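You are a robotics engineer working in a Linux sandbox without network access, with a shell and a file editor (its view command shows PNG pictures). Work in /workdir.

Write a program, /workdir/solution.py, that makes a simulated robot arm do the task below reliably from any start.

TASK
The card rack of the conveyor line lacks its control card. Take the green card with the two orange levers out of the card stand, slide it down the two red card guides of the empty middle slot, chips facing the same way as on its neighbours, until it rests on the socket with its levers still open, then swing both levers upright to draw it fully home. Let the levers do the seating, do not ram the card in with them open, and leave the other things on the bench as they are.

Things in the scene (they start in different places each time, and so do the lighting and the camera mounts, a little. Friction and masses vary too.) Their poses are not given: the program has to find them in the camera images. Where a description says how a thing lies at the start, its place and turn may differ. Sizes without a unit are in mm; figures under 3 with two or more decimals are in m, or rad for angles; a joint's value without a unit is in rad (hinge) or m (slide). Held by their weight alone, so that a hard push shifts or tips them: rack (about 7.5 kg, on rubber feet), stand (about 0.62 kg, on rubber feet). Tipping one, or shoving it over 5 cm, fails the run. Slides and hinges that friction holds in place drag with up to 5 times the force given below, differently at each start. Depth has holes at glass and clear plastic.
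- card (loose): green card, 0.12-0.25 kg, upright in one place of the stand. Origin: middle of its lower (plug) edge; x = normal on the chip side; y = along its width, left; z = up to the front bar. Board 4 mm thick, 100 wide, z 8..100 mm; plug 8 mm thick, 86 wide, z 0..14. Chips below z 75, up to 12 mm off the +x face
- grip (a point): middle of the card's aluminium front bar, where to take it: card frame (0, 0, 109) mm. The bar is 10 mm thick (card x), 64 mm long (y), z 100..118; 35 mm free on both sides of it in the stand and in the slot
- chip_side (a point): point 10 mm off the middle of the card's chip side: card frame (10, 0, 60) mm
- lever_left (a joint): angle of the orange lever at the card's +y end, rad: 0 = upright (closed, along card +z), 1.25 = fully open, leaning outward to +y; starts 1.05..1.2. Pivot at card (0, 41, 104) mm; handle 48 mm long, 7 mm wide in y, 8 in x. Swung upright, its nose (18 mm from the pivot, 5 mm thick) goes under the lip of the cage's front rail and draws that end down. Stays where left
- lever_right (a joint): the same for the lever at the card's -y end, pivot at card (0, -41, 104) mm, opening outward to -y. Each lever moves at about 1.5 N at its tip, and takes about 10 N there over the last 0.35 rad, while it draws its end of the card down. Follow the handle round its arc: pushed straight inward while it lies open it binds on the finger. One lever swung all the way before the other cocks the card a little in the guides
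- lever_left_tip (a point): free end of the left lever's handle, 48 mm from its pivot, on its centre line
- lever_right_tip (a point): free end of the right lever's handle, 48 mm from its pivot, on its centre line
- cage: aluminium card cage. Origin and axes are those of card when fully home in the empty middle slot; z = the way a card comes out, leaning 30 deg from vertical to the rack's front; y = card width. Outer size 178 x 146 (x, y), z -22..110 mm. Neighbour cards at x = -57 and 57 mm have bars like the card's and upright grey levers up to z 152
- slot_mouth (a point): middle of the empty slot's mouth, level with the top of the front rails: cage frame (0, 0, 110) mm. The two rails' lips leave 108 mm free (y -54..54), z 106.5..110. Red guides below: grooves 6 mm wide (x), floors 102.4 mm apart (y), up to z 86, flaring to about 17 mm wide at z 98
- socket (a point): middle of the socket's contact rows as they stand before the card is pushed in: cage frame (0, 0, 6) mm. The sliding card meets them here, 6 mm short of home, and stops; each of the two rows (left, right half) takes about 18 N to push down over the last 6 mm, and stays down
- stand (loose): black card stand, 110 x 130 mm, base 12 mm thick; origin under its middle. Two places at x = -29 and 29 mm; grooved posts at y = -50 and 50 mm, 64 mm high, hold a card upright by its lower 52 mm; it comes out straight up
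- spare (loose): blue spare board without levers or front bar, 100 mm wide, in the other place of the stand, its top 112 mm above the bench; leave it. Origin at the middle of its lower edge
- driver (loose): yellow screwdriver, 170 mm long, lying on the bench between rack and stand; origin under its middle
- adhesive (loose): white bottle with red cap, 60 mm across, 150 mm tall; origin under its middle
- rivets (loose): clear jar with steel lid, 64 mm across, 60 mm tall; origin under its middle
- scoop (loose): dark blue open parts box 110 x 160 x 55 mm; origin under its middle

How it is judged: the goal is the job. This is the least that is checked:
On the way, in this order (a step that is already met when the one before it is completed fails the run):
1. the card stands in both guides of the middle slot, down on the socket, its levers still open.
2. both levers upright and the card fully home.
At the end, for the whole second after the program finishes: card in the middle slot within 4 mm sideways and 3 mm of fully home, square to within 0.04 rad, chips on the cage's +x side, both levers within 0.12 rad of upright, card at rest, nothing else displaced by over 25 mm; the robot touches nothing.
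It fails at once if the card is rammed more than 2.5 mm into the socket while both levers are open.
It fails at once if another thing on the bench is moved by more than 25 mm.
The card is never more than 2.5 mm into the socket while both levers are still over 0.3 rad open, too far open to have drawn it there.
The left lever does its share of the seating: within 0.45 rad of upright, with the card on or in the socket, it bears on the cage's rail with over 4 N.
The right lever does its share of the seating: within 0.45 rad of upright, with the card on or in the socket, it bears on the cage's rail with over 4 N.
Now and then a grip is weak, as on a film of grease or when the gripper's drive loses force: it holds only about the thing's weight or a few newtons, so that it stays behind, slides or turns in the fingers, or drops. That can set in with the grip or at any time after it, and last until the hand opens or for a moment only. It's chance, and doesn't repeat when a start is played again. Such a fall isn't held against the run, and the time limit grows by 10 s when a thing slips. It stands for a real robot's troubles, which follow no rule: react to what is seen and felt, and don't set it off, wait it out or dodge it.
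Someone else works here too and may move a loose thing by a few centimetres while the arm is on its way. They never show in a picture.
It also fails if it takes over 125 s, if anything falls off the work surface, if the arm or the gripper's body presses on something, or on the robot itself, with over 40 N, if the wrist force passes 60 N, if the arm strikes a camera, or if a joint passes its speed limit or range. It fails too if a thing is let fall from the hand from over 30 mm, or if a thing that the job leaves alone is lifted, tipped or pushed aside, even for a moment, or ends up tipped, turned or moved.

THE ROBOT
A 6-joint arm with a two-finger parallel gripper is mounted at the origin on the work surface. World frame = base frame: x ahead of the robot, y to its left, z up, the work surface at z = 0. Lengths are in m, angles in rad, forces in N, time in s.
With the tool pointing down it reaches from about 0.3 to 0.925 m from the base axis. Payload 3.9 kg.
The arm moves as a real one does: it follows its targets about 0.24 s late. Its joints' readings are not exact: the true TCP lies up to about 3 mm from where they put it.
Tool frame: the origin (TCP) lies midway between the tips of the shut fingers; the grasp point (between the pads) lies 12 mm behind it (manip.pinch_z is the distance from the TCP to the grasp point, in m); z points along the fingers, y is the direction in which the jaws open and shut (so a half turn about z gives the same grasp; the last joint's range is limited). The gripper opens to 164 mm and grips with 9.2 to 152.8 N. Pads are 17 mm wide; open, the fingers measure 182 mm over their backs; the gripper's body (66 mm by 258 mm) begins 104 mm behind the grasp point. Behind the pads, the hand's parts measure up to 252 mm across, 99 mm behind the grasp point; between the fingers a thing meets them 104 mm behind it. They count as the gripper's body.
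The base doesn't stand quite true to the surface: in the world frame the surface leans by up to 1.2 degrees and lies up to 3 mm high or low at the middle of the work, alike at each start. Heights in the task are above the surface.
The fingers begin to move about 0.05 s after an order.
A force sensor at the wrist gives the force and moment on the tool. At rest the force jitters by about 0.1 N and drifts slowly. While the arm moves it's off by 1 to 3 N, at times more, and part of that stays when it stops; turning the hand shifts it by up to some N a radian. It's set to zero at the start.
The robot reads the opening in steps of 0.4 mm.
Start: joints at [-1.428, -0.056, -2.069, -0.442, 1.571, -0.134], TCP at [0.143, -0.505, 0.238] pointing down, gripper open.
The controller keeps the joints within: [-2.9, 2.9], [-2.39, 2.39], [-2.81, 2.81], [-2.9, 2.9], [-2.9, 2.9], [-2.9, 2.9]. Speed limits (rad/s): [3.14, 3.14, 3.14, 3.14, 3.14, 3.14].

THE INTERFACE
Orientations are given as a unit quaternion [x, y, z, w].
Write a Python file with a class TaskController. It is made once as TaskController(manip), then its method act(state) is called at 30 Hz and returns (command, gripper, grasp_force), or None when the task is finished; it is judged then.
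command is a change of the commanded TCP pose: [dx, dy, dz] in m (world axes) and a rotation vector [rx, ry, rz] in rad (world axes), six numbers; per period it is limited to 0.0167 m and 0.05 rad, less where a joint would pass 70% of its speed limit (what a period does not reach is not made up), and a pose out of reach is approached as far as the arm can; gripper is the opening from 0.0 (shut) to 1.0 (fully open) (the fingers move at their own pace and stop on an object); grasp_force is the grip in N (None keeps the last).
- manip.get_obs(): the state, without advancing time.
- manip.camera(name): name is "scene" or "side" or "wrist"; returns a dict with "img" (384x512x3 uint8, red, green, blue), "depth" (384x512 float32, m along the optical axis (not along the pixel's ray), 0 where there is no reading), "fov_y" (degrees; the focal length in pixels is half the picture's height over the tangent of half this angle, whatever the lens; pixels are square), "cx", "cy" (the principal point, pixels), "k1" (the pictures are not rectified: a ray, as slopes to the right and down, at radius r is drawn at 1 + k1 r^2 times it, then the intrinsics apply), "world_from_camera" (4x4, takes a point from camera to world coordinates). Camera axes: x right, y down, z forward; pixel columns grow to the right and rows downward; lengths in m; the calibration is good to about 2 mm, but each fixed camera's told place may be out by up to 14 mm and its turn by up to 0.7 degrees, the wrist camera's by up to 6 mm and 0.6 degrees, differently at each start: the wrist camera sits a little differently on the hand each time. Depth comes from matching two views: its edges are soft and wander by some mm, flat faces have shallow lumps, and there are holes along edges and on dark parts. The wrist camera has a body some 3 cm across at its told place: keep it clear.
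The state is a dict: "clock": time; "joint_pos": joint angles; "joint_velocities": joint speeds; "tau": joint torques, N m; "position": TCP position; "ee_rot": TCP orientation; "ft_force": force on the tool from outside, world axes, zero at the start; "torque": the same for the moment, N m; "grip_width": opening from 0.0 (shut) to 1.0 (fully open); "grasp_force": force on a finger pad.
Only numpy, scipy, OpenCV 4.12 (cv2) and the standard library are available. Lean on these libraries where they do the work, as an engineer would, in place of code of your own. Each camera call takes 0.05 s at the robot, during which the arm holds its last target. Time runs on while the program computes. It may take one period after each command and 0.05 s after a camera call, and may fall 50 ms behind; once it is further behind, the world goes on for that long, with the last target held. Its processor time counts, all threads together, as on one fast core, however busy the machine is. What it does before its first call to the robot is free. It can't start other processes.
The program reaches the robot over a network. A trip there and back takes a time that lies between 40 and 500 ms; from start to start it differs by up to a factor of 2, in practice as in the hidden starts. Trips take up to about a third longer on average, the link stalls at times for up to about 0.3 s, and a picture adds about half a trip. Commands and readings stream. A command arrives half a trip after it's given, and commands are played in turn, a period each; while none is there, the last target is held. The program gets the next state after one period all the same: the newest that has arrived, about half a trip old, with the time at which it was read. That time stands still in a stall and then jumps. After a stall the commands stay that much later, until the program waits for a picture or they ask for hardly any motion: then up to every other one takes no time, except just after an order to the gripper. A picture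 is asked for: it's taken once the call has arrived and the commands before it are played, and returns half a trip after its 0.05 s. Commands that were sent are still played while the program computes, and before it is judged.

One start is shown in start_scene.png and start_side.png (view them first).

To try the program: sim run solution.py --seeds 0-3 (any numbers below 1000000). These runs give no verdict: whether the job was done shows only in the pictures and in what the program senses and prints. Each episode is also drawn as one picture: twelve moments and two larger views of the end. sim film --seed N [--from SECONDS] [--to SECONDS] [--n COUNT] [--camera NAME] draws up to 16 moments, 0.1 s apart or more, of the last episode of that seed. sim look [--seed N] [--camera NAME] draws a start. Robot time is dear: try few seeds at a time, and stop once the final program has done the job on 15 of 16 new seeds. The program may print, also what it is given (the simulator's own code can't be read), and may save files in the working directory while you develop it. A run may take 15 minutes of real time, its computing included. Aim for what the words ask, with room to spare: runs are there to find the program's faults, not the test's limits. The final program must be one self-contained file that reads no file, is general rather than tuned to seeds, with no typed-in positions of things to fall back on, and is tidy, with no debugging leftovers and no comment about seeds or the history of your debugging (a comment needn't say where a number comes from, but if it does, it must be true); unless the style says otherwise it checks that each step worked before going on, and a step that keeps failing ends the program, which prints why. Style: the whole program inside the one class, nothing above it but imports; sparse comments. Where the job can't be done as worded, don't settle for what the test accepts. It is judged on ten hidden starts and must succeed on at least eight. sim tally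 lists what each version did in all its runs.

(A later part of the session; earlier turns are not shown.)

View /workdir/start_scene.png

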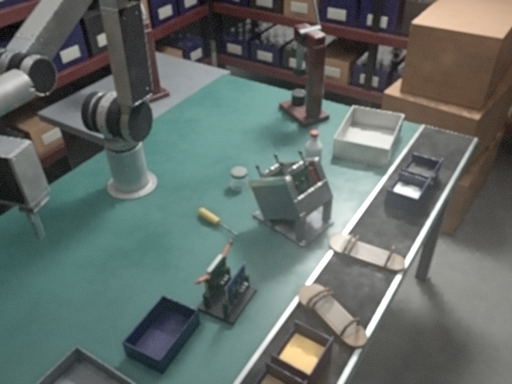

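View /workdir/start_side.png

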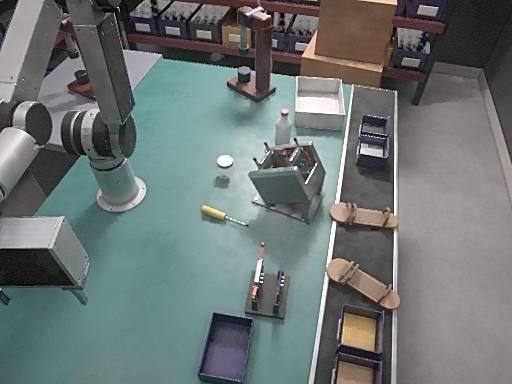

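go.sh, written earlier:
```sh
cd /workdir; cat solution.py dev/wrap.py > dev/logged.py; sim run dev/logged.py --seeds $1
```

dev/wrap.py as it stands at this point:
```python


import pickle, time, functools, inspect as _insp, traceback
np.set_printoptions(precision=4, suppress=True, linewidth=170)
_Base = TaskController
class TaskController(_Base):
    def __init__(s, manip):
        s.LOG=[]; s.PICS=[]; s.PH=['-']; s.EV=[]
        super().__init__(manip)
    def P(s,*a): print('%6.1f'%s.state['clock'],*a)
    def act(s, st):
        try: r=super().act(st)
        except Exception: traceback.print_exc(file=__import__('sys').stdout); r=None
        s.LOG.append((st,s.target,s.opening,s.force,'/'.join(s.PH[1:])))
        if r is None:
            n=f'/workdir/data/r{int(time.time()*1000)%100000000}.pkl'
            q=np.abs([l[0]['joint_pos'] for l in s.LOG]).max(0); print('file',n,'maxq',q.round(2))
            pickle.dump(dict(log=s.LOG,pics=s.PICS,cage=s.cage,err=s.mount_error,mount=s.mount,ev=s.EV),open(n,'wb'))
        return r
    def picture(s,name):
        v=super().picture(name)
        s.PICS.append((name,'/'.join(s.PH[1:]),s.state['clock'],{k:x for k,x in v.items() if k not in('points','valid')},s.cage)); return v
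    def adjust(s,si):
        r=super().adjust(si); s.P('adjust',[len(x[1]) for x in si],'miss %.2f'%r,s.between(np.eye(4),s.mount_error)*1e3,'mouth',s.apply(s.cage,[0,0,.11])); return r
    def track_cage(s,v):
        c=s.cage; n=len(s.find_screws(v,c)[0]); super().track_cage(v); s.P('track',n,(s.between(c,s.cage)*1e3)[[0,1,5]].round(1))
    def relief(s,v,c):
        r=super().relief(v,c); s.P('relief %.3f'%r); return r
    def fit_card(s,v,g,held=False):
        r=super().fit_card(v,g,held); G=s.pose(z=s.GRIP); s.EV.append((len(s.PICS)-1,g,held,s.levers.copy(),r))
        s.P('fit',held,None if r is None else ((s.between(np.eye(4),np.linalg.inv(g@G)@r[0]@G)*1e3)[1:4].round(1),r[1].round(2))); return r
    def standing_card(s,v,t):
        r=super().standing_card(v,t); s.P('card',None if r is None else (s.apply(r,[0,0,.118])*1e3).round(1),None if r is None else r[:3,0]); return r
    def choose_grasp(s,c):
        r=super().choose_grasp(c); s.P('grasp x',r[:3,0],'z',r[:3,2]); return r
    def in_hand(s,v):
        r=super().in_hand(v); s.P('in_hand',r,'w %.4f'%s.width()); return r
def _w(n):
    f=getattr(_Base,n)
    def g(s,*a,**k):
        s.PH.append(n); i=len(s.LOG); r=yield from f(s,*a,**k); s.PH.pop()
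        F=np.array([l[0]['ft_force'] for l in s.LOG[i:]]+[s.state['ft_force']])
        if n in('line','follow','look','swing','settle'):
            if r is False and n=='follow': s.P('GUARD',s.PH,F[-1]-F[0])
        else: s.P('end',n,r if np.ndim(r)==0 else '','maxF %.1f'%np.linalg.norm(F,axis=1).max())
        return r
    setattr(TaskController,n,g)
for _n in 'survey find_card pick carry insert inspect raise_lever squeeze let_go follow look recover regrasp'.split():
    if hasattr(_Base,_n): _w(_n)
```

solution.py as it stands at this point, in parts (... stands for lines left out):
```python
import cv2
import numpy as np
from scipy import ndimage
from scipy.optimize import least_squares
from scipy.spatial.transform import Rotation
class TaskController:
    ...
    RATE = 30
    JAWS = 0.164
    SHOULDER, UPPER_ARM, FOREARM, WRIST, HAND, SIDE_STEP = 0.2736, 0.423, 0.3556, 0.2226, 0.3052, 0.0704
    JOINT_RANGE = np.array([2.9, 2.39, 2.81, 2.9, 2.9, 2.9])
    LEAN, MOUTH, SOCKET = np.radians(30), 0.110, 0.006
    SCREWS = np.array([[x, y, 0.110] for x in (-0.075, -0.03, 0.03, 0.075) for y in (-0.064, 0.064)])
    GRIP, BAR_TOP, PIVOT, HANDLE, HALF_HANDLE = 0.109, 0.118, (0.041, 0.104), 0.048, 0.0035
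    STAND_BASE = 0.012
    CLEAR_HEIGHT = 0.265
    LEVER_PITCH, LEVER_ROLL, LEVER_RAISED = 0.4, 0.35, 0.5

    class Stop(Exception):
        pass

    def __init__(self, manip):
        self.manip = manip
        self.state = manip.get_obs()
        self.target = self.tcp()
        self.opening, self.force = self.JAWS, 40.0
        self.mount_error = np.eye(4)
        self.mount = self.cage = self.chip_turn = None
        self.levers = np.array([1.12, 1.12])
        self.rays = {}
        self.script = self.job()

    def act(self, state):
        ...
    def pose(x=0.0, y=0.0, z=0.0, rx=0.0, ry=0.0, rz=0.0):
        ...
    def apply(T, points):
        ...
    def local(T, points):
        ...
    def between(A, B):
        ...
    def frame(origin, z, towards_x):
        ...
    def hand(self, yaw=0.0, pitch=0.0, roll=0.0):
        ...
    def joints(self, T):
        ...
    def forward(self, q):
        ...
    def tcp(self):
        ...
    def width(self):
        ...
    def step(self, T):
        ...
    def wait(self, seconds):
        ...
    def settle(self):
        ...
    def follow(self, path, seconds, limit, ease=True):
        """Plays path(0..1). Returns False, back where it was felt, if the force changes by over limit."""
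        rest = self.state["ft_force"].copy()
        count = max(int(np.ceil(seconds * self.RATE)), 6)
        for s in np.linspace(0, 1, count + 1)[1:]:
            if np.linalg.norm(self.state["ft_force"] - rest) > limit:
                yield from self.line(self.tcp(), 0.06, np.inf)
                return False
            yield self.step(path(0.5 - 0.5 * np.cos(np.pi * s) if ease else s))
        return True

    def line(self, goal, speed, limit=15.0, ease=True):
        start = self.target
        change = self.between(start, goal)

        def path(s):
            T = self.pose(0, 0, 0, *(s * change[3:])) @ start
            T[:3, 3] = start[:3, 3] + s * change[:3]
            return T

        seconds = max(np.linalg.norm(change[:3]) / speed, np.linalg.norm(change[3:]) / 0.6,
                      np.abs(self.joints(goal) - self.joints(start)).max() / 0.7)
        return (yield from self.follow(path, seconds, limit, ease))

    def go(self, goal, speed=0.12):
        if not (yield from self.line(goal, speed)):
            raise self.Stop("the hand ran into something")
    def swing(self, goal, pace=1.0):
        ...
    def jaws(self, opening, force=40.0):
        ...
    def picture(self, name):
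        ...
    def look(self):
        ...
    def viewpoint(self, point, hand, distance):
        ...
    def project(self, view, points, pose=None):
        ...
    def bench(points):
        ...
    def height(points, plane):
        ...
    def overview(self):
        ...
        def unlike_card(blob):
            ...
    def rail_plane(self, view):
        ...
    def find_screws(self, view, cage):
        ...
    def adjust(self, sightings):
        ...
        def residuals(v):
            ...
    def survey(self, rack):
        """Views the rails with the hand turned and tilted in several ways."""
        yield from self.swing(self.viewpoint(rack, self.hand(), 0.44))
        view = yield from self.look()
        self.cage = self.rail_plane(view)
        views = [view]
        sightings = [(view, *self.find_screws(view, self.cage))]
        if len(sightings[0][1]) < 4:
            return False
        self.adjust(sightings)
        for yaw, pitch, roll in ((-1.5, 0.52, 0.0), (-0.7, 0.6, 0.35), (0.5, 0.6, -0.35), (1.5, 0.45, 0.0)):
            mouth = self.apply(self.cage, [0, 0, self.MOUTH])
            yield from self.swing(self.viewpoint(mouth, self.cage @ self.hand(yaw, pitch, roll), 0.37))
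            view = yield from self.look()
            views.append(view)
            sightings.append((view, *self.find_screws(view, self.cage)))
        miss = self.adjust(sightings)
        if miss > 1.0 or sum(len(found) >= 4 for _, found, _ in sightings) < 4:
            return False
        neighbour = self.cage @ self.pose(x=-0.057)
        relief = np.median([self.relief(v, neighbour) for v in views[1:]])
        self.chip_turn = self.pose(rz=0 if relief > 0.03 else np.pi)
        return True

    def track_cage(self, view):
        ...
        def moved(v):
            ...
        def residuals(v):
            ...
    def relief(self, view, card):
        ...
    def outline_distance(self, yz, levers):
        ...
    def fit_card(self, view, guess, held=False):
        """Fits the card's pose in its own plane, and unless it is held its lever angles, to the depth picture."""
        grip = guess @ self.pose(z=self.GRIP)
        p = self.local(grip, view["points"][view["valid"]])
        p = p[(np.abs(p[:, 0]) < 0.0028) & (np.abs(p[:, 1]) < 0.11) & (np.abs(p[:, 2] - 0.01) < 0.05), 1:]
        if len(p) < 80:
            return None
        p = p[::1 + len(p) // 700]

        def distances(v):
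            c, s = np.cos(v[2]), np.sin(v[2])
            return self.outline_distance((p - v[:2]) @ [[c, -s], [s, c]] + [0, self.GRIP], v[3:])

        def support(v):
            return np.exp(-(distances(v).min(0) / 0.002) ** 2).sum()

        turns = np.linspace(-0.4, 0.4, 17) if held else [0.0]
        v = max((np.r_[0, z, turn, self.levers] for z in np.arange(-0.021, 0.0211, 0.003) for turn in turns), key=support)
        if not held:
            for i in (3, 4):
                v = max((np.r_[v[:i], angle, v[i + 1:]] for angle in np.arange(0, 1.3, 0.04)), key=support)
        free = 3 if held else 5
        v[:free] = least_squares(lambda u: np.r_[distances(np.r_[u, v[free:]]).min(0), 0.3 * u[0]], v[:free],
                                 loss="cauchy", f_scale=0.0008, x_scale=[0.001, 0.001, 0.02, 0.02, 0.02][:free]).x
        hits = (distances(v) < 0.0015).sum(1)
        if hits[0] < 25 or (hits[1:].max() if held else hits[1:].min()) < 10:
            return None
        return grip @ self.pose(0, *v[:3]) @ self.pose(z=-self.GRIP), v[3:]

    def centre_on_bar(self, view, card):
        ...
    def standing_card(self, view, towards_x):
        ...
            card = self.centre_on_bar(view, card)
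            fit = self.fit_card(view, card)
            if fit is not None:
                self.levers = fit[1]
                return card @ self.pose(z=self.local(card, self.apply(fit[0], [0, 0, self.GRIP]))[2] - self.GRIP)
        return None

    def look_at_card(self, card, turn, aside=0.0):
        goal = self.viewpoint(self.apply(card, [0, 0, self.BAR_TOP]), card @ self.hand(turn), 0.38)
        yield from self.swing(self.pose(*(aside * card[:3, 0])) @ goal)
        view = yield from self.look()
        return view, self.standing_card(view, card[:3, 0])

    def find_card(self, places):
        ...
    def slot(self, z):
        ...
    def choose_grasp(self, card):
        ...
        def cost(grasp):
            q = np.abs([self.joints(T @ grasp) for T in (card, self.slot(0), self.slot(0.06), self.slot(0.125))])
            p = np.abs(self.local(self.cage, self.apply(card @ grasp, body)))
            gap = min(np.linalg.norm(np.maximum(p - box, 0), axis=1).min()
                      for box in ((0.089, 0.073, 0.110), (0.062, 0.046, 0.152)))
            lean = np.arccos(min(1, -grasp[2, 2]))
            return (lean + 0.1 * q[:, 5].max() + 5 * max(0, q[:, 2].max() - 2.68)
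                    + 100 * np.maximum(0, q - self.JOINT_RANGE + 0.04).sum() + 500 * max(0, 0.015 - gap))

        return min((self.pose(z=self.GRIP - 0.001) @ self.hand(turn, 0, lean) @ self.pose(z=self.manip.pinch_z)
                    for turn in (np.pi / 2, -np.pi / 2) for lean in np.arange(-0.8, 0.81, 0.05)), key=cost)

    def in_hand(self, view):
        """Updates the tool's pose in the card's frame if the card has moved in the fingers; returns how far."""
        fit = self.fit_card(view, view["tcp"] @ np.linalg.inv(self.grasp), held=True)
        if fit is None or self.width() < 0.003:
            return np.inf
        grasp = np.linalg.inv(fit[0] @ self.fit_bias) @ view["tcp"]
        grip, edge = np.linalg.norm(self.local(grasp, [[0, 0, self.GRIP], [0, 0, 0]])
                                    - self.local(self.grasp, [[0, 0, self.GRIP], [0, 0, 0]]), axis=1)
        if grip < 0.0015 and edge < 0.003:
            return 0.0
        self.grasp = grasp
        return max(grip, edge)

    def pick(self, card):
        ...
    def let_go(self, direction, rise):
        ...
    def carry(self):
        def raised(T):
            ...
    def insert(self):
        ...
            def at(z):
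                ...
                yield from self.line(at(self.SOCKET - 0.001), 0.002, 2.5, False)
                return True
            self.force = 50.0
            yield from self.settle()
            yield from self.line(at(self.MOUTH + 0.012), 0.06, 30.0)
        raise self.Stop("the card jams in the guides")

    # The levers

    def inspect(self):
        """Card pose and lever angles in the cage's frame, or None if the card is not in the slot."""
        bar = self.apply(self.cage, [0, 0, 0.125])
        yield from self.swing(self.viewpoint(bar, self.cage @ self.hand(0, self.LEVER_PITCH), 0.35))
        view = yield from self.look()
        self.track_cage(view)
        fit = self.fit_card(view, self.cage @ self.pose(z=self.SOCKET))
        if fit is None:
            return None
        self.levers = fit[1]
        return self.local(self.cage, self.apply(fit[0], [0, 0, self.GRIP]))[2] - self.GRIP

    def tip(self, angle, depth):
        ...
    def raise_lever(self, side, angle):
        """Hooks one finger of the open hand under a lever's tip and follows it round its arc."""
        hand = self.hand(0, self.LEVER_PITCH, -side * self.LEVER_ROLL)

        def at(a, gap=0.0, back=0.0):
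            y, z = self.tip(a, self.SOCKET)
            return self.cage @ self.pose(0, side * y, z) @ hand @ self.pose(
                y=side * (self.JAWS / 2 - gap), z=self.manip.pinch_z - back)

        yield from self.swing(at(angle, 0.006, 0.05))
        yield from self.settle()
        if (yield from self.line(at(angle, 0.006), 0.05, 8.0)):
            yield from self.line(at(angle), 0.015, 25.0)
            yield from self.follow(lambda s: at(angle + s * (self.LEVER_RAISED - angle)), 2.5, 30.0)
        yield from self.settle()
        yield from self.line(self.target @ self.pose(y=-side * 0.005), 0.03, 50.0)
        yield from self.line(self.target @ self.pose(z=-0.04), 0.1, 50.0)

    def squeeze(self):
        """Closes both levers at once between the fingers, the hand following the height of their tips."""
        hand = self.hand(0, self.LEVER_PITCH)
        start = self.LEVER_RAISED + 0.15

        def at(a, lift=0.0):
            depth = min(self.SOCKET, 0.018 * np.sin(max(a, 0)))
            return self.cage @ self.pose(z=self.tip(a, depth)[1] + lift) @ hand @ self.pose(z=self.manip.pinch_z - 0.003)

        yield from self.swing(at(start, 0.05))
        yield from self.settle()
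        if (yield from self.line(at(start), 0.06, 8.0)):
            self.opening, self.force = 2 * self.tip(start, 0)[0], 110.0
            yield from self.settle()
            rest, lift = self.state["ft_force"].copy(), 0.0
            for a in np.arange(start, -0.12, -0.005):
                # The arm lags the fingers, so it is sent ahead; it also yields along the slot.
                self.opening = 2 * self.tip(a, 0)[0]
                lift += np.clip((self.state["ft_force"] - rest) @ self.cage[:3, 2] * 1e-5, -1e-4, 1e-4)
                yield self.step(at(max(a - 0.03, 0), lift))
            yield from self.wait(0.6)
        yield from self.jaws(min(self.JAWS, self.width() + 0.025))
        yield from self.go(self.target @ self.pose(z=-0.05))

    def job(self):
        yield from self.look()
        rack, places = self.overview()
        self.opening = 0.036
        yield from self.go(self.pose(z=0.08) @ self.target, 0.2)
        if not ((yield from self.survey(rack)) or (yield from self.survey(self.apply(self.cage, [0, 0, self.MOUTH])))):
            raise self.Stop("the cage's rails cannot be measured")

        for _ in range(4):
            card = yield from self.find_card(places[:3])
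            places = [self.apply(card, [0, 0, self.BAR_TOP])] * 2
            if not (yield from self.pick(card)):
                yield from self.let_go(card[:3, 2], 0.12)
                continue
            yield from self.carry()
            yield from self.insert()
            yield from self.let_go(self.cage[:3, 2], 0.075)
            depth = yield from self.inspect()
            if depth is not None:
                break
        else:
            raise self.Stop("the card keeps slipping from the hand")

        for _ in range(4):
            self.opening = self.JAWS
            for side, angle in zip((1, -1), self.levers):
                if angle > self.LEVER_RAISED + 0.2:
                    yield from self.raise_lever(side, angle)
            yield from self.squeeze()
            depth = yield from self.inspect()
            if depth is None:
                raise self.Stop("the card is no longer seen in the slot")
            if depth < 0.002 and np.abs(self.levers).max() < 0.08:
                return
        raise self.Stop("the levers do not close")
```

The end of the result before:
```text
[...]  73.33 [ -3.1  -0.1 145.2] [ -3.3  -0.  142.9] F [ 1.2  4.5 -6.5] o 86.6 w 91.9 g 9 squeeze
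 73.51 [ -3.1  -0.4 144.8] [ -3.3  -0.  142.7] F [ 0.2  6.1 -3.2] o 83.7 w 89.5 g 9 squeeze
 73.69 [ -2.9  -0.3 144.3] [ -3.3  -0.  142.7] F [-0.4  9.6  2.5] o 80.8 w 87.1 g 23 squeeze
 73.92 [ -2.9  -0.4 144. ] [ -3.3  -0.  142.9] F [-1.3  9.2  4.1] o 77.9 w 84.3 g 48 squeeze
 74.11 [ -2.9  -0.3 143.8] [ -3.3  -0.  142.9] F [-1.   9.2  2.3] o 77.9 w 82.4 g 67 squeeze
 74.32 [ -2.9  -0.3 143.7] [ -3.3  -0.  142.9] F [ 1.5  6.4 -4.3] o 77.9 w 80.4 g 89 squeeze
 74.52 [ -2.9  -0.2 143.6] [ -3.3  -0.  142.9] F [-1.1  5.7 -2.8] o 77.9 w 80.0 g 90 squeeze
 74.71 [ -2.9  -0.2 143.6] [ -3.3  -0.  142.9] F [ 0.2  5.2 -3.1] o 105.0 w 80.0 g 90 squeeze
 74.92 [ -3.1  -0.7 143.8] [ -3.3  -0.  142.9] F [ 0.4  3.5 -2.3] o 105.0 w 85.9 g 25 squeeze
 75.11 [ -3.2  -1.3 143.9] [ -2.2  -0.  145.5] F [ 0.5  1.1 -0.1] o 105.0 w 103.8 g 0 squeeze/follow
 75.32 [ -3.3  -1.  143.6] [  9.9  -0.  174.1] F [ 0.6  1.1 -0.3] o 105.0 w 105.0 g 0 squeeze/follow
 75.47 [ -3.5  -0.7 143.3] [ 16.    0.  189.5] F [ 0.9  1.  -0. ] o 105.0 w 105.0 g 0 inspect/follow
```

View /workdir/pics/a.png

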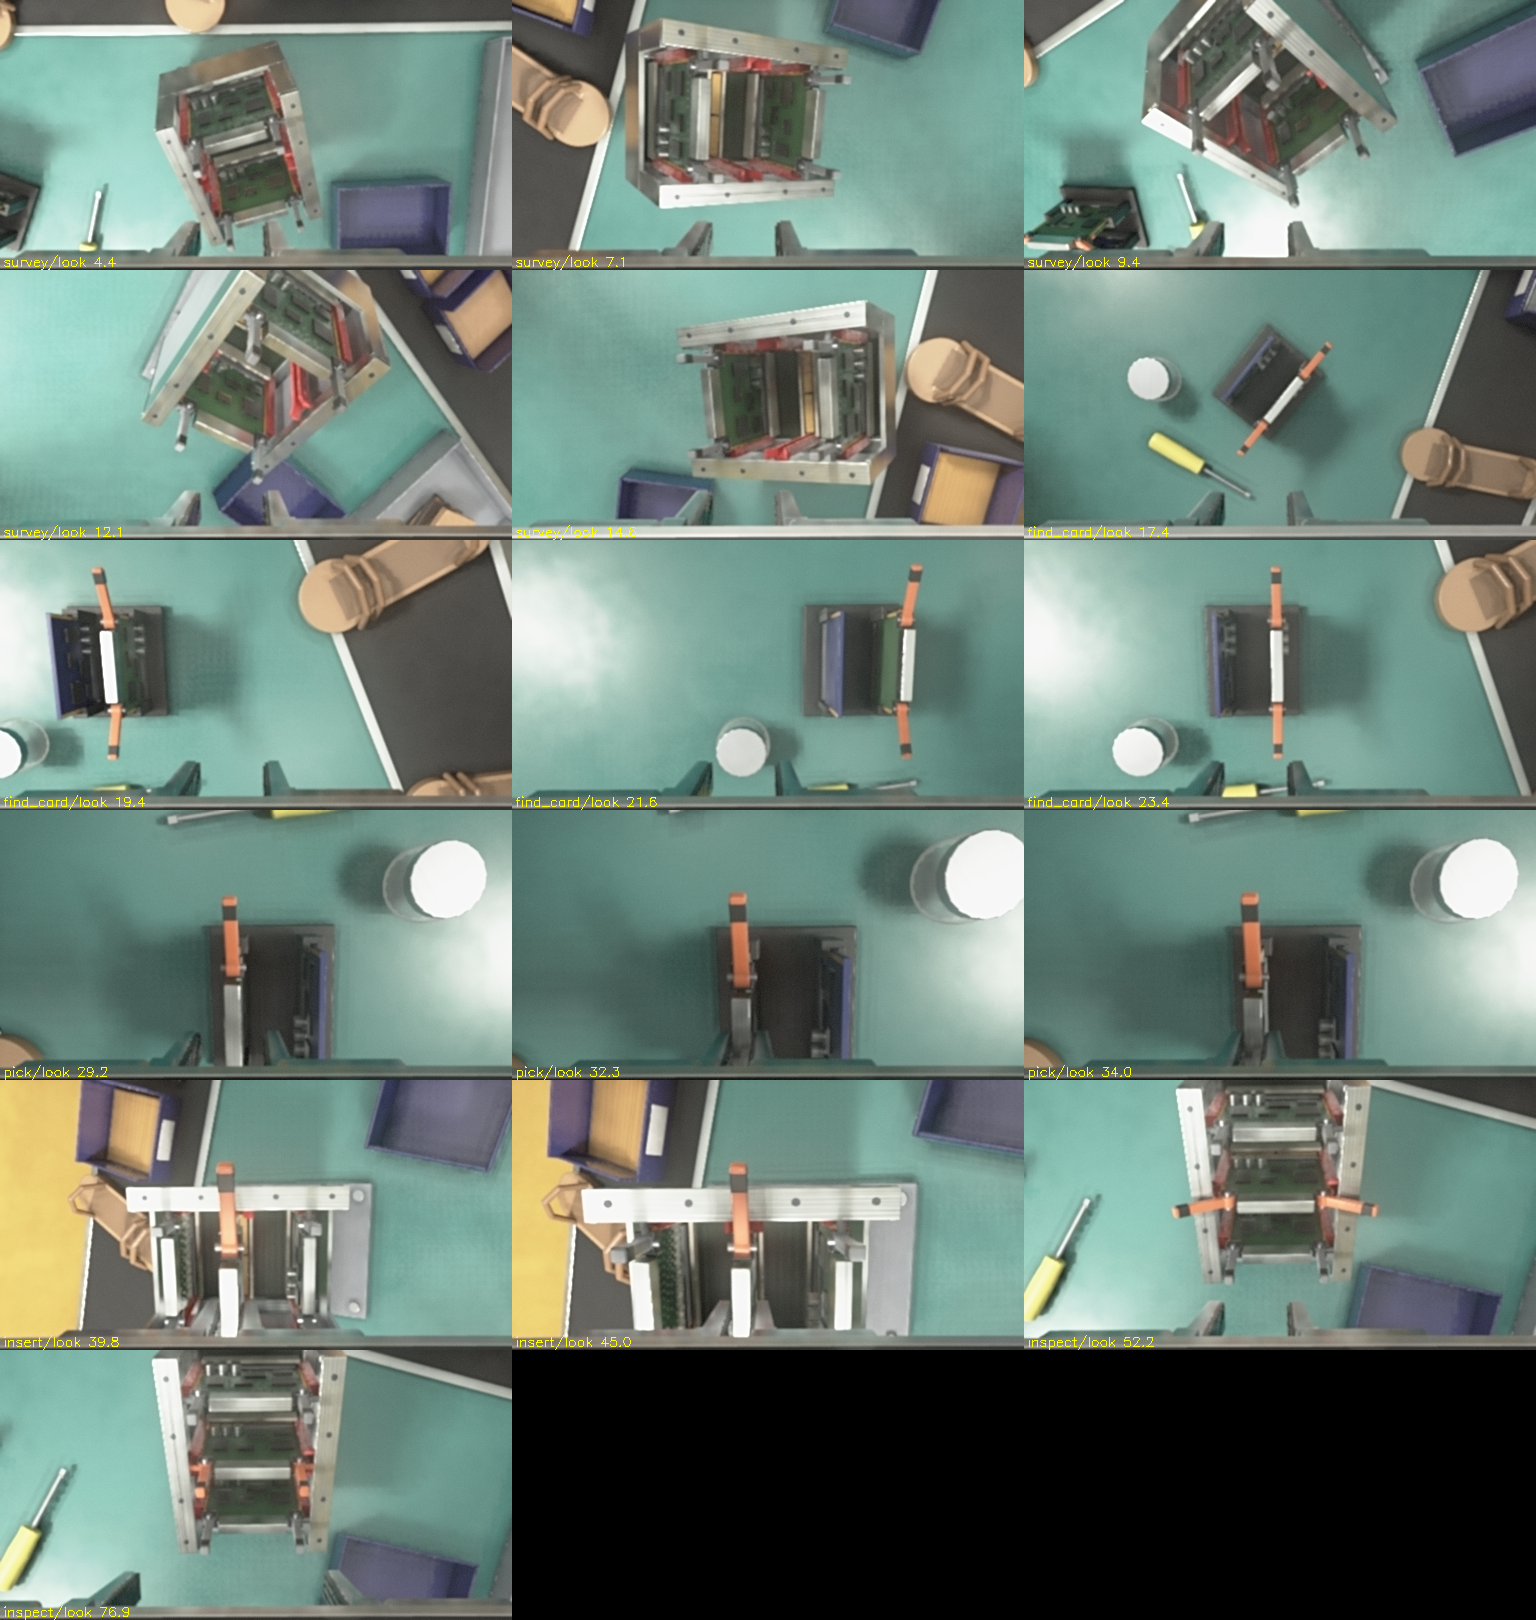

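```bash
cd /workdir; python3 - <<'E'
s=open('solution.py').read()
def rep(a,b):
    global s
    assert s.count(a)==1,(s.count(a),a)
    s=s.replace(a,b)
def block(a,b,new):
    global s
    i=s.index(a); j=s.index(b,i) if b else len(s)
    s=s[:i]+new+s[j:]
rep("""    class Stop(Exception):
        pass
""","""    class Stop(Exception):
        pass

    class CardLost(Exception):
        pass
""")
rep("""        self.mount = self.cage = self.chip_turn = None
""","""        self.mount = self.cage = self.chip_turn = self.grasp = self.fit_bias = None
        self.turn = np.pi / 2
        self.holding = False
""")
rep("""            if np.linalg.norm(self.state["ft_force"] - rest) > limit:
""","""            if self.holding and self.width() < 0.005:
                raise self.CardLost
            if np.linalg.norm(self.state["ft_force"] - rest) > limit:
""")
rep("""np.linalg.norm(change[3:]) / 0.6,
                      np.abs(self.joints(goal) - self.joints(start)).max() / 0.7)""","""np.linalg.norm(change[3:]) / 0.85,
                      np.abs(self.joints(goal) - self.joints(start)).max() / 0.9)""")
rep("""        for yaw, pitch, roll in ((-1.5, 0.52, 0.0), (-0.7, 0.6, 0.35), (0.5, 0.6, -0.35), (1.5, 0.45, 0.0)):
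            mouth = self.apply(self.cage, [0, 0, self.MOUTH])
            yield from self.swing(self.viewpoint(mouth, self.cage @ self.hand(yaw, pitch, roll), 0.37))
""","""        self.turn = np.copysign(np.pi / 2, self.joints(self.cage @ self.hand())[5])
        for yaw, pitch, roll in ((-0.95, 0.52, 0.0), (-0.45, 0.6, 0.35), (0.3, 0.6, -0.35), (0.95, 0.45, 0.0)):
            mouth = self.apply(self.cage, [0, 0, self.MOUTH])
            yield from self.go(self.viewpoint(mouth, self.cage @ self.hand(yaw * self.turn, pitch, roll), 0.38), 0.25)
""")
rep("""        neighbour = self.cage @ self.pose(x=-0.057)
        relief = np.median([self.relief(v, neighbour) for v in views[1:]])
        self.chip_turn = self.pose(rz=0 if relief > 0.03 else np.pi)
""","""        relief = np.median([self.relief(v, self.cage @ self.pose(x=x)) for v in views for x in (-0.057, 0.057)])
        self.chip_turn = self.pose(rz=0 if relief > 0.02 else np.pi)
""")
rep("""        free = 3 if held else 5
        v[:free] = least_squares(lambda u: np.r_[distances(np.r_[u, v[free:]]).min(0), 0.3 * u[0]], v[:free],
                                 loss="cauchy", f_scale=0.0008, x_scale=[0.001, 0.001, 0.02, 0.02, 0.02][:free]).x
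""","""        scale = np.diag([0.001, 0.001, 0.02, 0.02, 0.02])[:3 if held else 5]
        v += least_squares(lambda u: np.r_[distances(v + u @ scale).min(0), 0.0005 * u[0]], np.zeros(len(scale)),
                           loss="cauchy", f_scale=0.0008, max_nfev=40).x @ scale
""")
block("    def look_at_card(","    def slot(",'''    def look_at_card(self, card, aside=0.0):
        facing = card @ self.pose(rz=0 if card[:2, 0] @ card[:2, 3] > 0 else np.pi)
        goal = self.viewpoint(self.apply(card, [0, 0, self.BAR_TOP]), facing @ self.hand(self.turn), 0.38)
        yield from self.swing(self.pose(*(aside * card[:3, 0])) @ goal)
        view = yield from self.look()
        return view, self.standing_card(view, card[:3, 0])

    def find_card(self, places):
        """Finds the card in its stand and tells its chip side."""
        for place in places:
            for turn in (self.turn, 0.0):
                yield from self.swing(self.viewpoint(place, self.hand(np.arctan2(place[1], place[0]) + turn), 0.5))
                card = self.standing_card((yield from self.look()), place)
                if card is None:
                    continue
                reliefs = []
                for side in (1, -1):
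                    view, seen = yield from self.look_at_card(card, 0.13 * side)
                    card = card if seen is None else seen
                    reliefs.append(self.relief(view, card @ self.pose(rz=0 if side > 0 else np.pi)))
                view, card = yield from self.look_at_card(card)
                if card is not None and abs(reliefs[0] - reliefs[1]) > 0.02:
                    return card @ self.pose(rz=0 if reliefs[0] > reliefs[1] else np.pi)
        raise self.Stop("the card is not standing in its stand")

''')
rep("""            return (lean + 0.1 * q[:, 5].max() + 5""","""            return (lean + 0.02 * abs(self.joints(card @ grasp)[5] - self.state["joint_pos"][5]) + 5""")
block("    def in_hand(","    # The levers",'''    def shift(self, A, B):
        """How far the card's grip point and its lower edge lie apart between two poses."""
        marks = [[0, 0, self.GRIP], [0, 0, 0]]
        return np.linalg.norm(self.apply(A, marks) - self.apply(B, marks), axis=1)

    def slipped(self, view):
        """Tells whether the card has moved in the fingers, and keeps track of where it now is."""
        if self.width() < 0.005:
            raise self.CardLost
        expected = view["tcp"] @ np.linalg.inv(self.grasp)
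        fit = self.fit_card(view, expected, held=True)
        if fit is None:
            return True
        card = fit[0] @ self.fit_bias
        if (self.shift(card, expected) < [0.002, 0.004]).all():
            return False
        self.grasp = np.linalg.inv(card) @ view["tcp"]
        return True

    def pick(self, card):
        """Takes the card by its bar and draws it out of the stand. Returns whether it is in the hand."""
        self.grasp = self.choose_grasp(card)
        yield from self.swing(card @ self.pose(z=0.13) @ self.grasp)
        yield from self.go(card @ self.pose(z=0.045) @ self.grasp)
        fit = self.fit_card((yield from self.look()), card, held=True)
        if fit is None or self.shift(fit[0], card)[0] > 0.004:
            return False
        if not (yield from self.line(card @ self.grasp, 0.04, 5.0)):
            return False
        yield from self.settle()
        self.opening, self.force = 0.0, 50.0
        yield from self.wait(0.5)
        view = yield from self.look()
        fit = self.fit_card(view, card, held=True)
        if fit is None or self.shift(fit[0], card)[0] > 0.004 or not 0.007 < self.width() < 0.013:
            return False
        self.holding = True
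        self.grasp[1:3, 3] = self.local(card, view["tcp"][:3, 3])[1:]
        self.fit_bias = np.linalg.inv(fit[0]) @ card
        yield from self.line(card @ self.pose(z=0.025) @ self.grasp, 0.05, 12.0)
        if self.slipped((yield from self.look())):
            self.force = 10.0
            yield from self.line(card @ self.pose(z=0.004) @ self.grasp, 0.03, 4.0)
            return False
        return True

    def let_go(self, direction, rise):
        self.holding = False
        yield from self.settle()
        yield from self.jaws(0.036)
        yield from self.go(self.pose(*(direction * rise)) @ self.target)

    def carry(self, card):
        def raised(T):
            return max(0, self.CLEAR_HEIGHT - (T @ np.linalg.inv(self.grasp))[2, 3])

        hover = self.slot(self.MOUTH + 0.02) @ self.grasp
        yield from self.go(self.pose(*(card[:3, 2] * raised(self.target))) @ self.target, 0.16)
        yield from self.swing(self.pose(z=raised(hover)) @ hover, 0.85)
        yield from self.go(hover)

    def insert(self):
        """Slides the card down the guides onto the socket, in a grip that slips before the socket gives."""
        for sideways in (0, 0.002, -0.002, 0.004, -0.004):
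            view = yield from self.look()
            self.track_cage(view)
            self.slipped(view)

            def at(z):
                return self.slot(z) @ self.pose(y=sideways if z > 0.06 else 0) @ self.grasp

            yield from self.go(at(self.MOUTH + 0.002), 0.05)
            self.force = 15.0
            if (yield from self.line(at(0.07), 0.02, 6.0, False)):
                self.force = 10.0
                if (yield from self.line(at(0.035), 0.035, 6.0)):
                    self.slipped((yield from self.look()))
                    yield from self.line(at(self.SOCKET + 0.002), 0.02, 5.0)
                    yield from self.settle()
                    yield from self.line(at(self.SOCKET - 0.001), 0.002, 2.5, False)
                    return
            self.force = 50.0
            self.slipped((yield from self.look()))
            yield from self.line(at(self.MOUTH + 0.012), 0.06, 30.0)
        raise self.Stop("the card jams in the guides")

    def place_card(self, places):
        """Brings the card from the stand onto the socket. Returns its height above home."""
        card = yield from self.find_card(places)
        for _ in range(4):
            at_slot = False
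            try:
                if (yield from self.pick(card)):
                    yield from self.carry(card)
                    at_slot = True
                    yield from self.insert()
            except self.CardLost:
                self.holding = False
                at_slot = np.linalg.norm(self.local(self.cage, self.state["position"])[:2]) < 0.06
                yield from self.line(self.tcp(), 0.1, np.inf)
            yield from self.let_go((self.cage if at_slot else card)[:3, 2], 0.075 if at_slot else 0.12)
            if at_slot:
                height = yield from self.inspect()
                if height is None:
                    raise self.Stop("the card left the hand and is not in its slot")
                return height
            _, seen = yield from self.look_at_card(card)
            card = seen if seen is not None else (yield from self.find_card([self.apply(card, [0, 0, self.BAR_TOP])]))
        raise self.Stop("the card keeps slipping from the hand")

''')
rep('''"""Card pose and lever angles in the cage's frame, or None if the card is not in the slot."""''','''"""Measures the levers and returns the card's height above home, or None if it is not in the slot."""''')
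rep("yield from self.swing(self.viewpoint(bar, self.cage @ self.hand(0, self.LEVER_PITCH), 0.35))","yield from self.go(self.viewpoint(bar, self.cage @ self.hand(0, self.LEVER_PITCH), 0.35), 0.2)")
rep("""        yield from self.swing(at(angle, 0.006, 0.05))
        yield from self.settle()
""","""        yield from self.go(at(angle, 0.006, 0.05))
        yield from self.wait(0.2)
""")
rep("depth = min(self.SOCKET, 0.018 * np.sin(max(a, 0)))","depth = min(self.SOCKET, 0.023 * a)")
rep("""        yield from self.swing(at(start, 0.05))
        yield from self.settle()
        if (yield from self.line(at(start), 0.06, 8.0)):""","""        yield from self.go(at(start, 0.035))
        if (yield from self.line(at(start), 0.05, 8.0)):""")
rep("start = self.LEVER_RAISED + 0.15","start = max(*self.levers, 0.3) + 0.08")
rep("np.arange(start, -0.12, -0.005)","np.arange(start, -0.045, -0.005)")
block("        for _ in range(4):\n            card = yield from self.find_card(places[:3])",None,'''        height = yield from self.place_card(places[:3])
        if height > self.SOCKET + 0.002:
            raise self.Stop("the card is stuck above the socket")

        for _ in range(7):
            yield from self.jaws(self.JAWS)
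            if self.levers.max() < self.LEVER_RAISED + 0.25:
                yield from self.squeeze()
            else:
                for side, angle in zip((1, -1), self.levers):
                    if angle > self.LEVER_RAISED + 0.1:
                        yield from self.raise_lever(side, angle)
            height = yield from self.inspect()
            if height is None:
                raise self.Stop("the card is no longer seen in the slot")
            if height < 0.002 and np.abs(self.levers).max() < 0.09:
                return
        raise self.Stop("the levers do not close")
''')
rep("yield from self.jaws(self.JAWS)\n","self.opening = self.JAWS\n")
rep("""        yield from self.go(at(start, 0.035))
""","""        yield from self.go(at(start, 0.035))
        yield from self.jaws(self.JAWS)
""")
rep("""        yield from self.wait(0.2)
""","""        yield from self.jaws(self.JAWS)
""")
open('solution.py','w').write(s)
s=open('dev/wrap.py').read()
s=s.replace("def in_hand","def slipped").replace("super().in_hand","super().slipped").replace("'in_hand'","'slipped'")
s=s.replace("s.P('relief %.3f'%r)","print('%.3f'%r,end=' ')").replace("r=yield from f(s,*a,**k); s.PH.pop()","\n        try: r=yield from f(s,*a,**k)\n        except s.CardLost: s.P('LOST in',n); raise\n        finally: s.PH.pop()").replace("i=len(s.LOG); \n","i=len(s.LOG)\n")
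open('dev/wrap.py','w').write(s)
E
bash dev/go.sh 6; bash dev/go.sh 12
```

```text
seed 6: ran (78.71 s, 0.47 s of it while the program computed)
  peaks (forces smoothed over 0.04 s; joint_speed as a share of its limit): {'wrist_N': 26.09, 'joint_speed': 0.44}
  printed:
       5.6 adjust [6] miss 0.04 [-0.  0.  0.  0. -0.  0.] mouth [0.4496 0.0999 0.1753]
      17.3 adjust [6, 8, 7, 7, 8] miss 0.31 [-2.4085 -1.8397  5.9467  1.0936  0.8987  7.2531] mouth [0.4507 0.1019 0.169 ]
    0.055 0.079 0.068 0.071 0.099 0.100 0.059 0.048 0.082 0.074   17.3 end survey True maxF 3.6
      20.0 fit False (array([-1.6, -0. ,  0.9]), array([1.13, 1.18]))
      20.0 card [ 562.8 -217.3  123. ] [1.     0.0049 0.0056]
      22.2 fit False (array([-0.3,  0.6, -6.3]), array([1.06, 1.18]))
      22.2 card [ 562.5 -216.5  123.5] [ 1.     -0.0039  0.0087]
    0.065   24.5 fit False (array([-0.9,  0.9, -3.9]), array([1.08, 1.17]))
      24.5 card [ 563.6 -216.8  124.1] [1.     0.0039 0.0035]
    0.000   26.4 fit False (array([ 1.2,  0.2, -5.2]), array([1.06, 1.21]))
      26.4 card [ 563.2 -216.8  123.6] [1.     0.0001 0.0062]
      26.4 end find_card  maxF 4.8
      26.4 grasp x [ 0.      0.9211 -0.3894] z [ 0.     -0.3894 -0.9211]
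      29.0 fit True (array([-0.5,  1.2, -7.4]), array([1.06, 1.21]))
      32.0 fit True (array([ -0.3,   1.9, -18.5]), array([1.06, 1.21]))
      33.7 fit True (array([ -0.2,   1.8, -18. ]), array([1.06, 1.21]))
      33.7 slipped False w 0.0095
      33.7 end pick True maxF 4.5
      37.5 end carry None maxF 5.5
      39.0 track 8 [ 1.6 -0.2 -1.7]
      39.0 fit True (array([  0. ,   1.7, -14.9]), array([1.06, 1.21]))
      39.0 slipped False w 0.0099
      43.9 fit True (array([  1.1,  -2.7, -30.7]), array([1.06, 1.21]))
      43.9 slipped True w 0.0099
      47.2 end insert None maxF 26.4
      48.8 end let_go None maxF 27.6
      52.0 track 8 [-1.1  0.3  1. ]
      52.0 fit False (array([-0.7, -2. , -6.7]), array([1.08, 1.2 ]))
      52.0 end inspect 0.0040290282527690735 maxF 2.6
      58.2 end raise_lever None maxF 7.9
      64.1 end raise_lever None maxF 9.9
      65.9 track 8 [-0.  -0.   0.1]
      65.9 fit False (array([-1.7, -2.2, -8.2]), array([0.68, 0.66]))
      65.9 end inspect 0.0037526969364273383 maxF 2.8
      75.3 end squeeze None maxF 24.7
      77.2 track 8 [ 0.  -0.  -0.1]
      77.2 fit False (array([-0.3, -7.2,  0.8]), array([0.05, 0.08]))
      77.2 end inspect -0.0011880930485138885 maxF 2.7
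    Done: the card is home and both levers are upright.
    file /workdir/data/r14555624.pkl maxq [1.43 0.55 2.69 1.56 1.93 2.28]
seed 6 drawn, picture: /workdir/pics/film_24_6.png
1 run
seed 12: ran (77.35 s, 0.46 s of it while the program computed)
  peaks (forces smoothed over 0.04 s; joint_speed as a share of its limit): {'wrist_N': 17.48, 'joint_speed': 0.44}
  printed:
       5.2 adjust [7] miss 0.14 [0. 0. 0. 0. 0. 0.] mouth [ 0.535  -0.1775  0.1756]
      16.2 adjust [7, 8, 6, 7, 8] miss 0.26 [0.2136 0.9329 4.921  0.5084 1.8415 4.7489] mouth [ 0.5333 -0.1785  0.1707]
    0.061 0.061 0.077 0.075 0.084 0.070 0.051 0.082 0.068 0.111   16.2 end survey True maxF 3.7
      18.9 fit False (array([ -1.7,  -1.1, -10.2]), array([1.22, 1.12]))
      18.9 card [533.6 204.2 126.9] [ 0.9515 -0.3075  0.0135]
      21.1 fit False (array([ 1.4, -0.1,  7.4]), array([1.2, 1.1]))
      21.1 card [533.7 204.7 125.9] [ 0.9536 -0.3007  0.0158]
    0.065   23.3 fit False (array([ 1.3, -0.2, 13. ]), array([1.21, 1.07]))
      23.3 card [532.7 204.4 127.9] [ 0.9516 -0.3069  0.0123]
    0.000   25.2 fit False (array([ 2.1, -0.4, 10.3]), array([1.2 , 1.09]))
      25.2 card [533.1 204.6 126.9] [ 0.952  -0.3059  0.0138]
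      25.2 end find_card  maxF 4.0
      25.2 grasp x [ 0. -1. -0.] z [-0.  0. -1.]
      27.9 fit True (array([ 1.4, -0.2, 13.6]), array([1.2 , 1.09]))
      30.8 fit True (array([ 2.2, -0.5, 15.8]), array([1.2 , 1.09]))
      32.6 fit True (array([ 2.1, -0.3, 18.6]), array([1.2 , 1.09]))
      32.6 slipped False w 0.0095
      32.6 end pick True maxF 3.7
      36.3 end carry None maxF 4.9
      38.0 track 4 [ 0.3 -0.3 -0.9]
      38.0 fit True (array([ 1.7, -0.6, 12.2]), array([1.2 , 1.09]))
      38.0 slipped False w 0.0095
      42.7 fit True (array([ 1.7, -0.5, 12.1]), array([1.2 , 1.09]))
      42.7 slipped False w 0.0099
      46.3 GUARD ['-', 'insert'] [-5.5479 -0.6864  6.9156]
      46.3 end insert None maxF 7.8
      47.9 end let_go None maxF 12.9
      51.0 track 8 [-0.1 -0.   0.5]
      51.0 fit False (array([ 1.2,  1. , 24.5]), array([1.23, 1.09]))
      51.0 end inspect 0.007006964734895191 maxF 2.4
      57.2 end raise_lever None maxF 10.5
      62.9 end raise_lever None maxF 7.7
      64.8 track 8 [0. 0. 0.]
      64.8 fit False (array([ 0.1,  0.8, 17.9]), array([0.66, 0.64]))
      64.8 end inspect 0.006827317154237469 maxF 3.0
      74.0 end squeeze None maxF 18.2
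      75.8 track 8 [-0. -0.  0.]
      75.8 fit False (array([-1.5, -4.6, 16.9]), array([ 0.08, -0.01]))
      75.8 end inspect 0.0014269568519885284 maxF 2.8
    Done: the card is home and both levers are upright.
    file /workdir/data/r14607172.pkl maxq [1.43 0.41 2.63 1.9  1.94 2.34]
seed 12 drawn, picture: /workdir/pics/film_25_12.png
1 run
```

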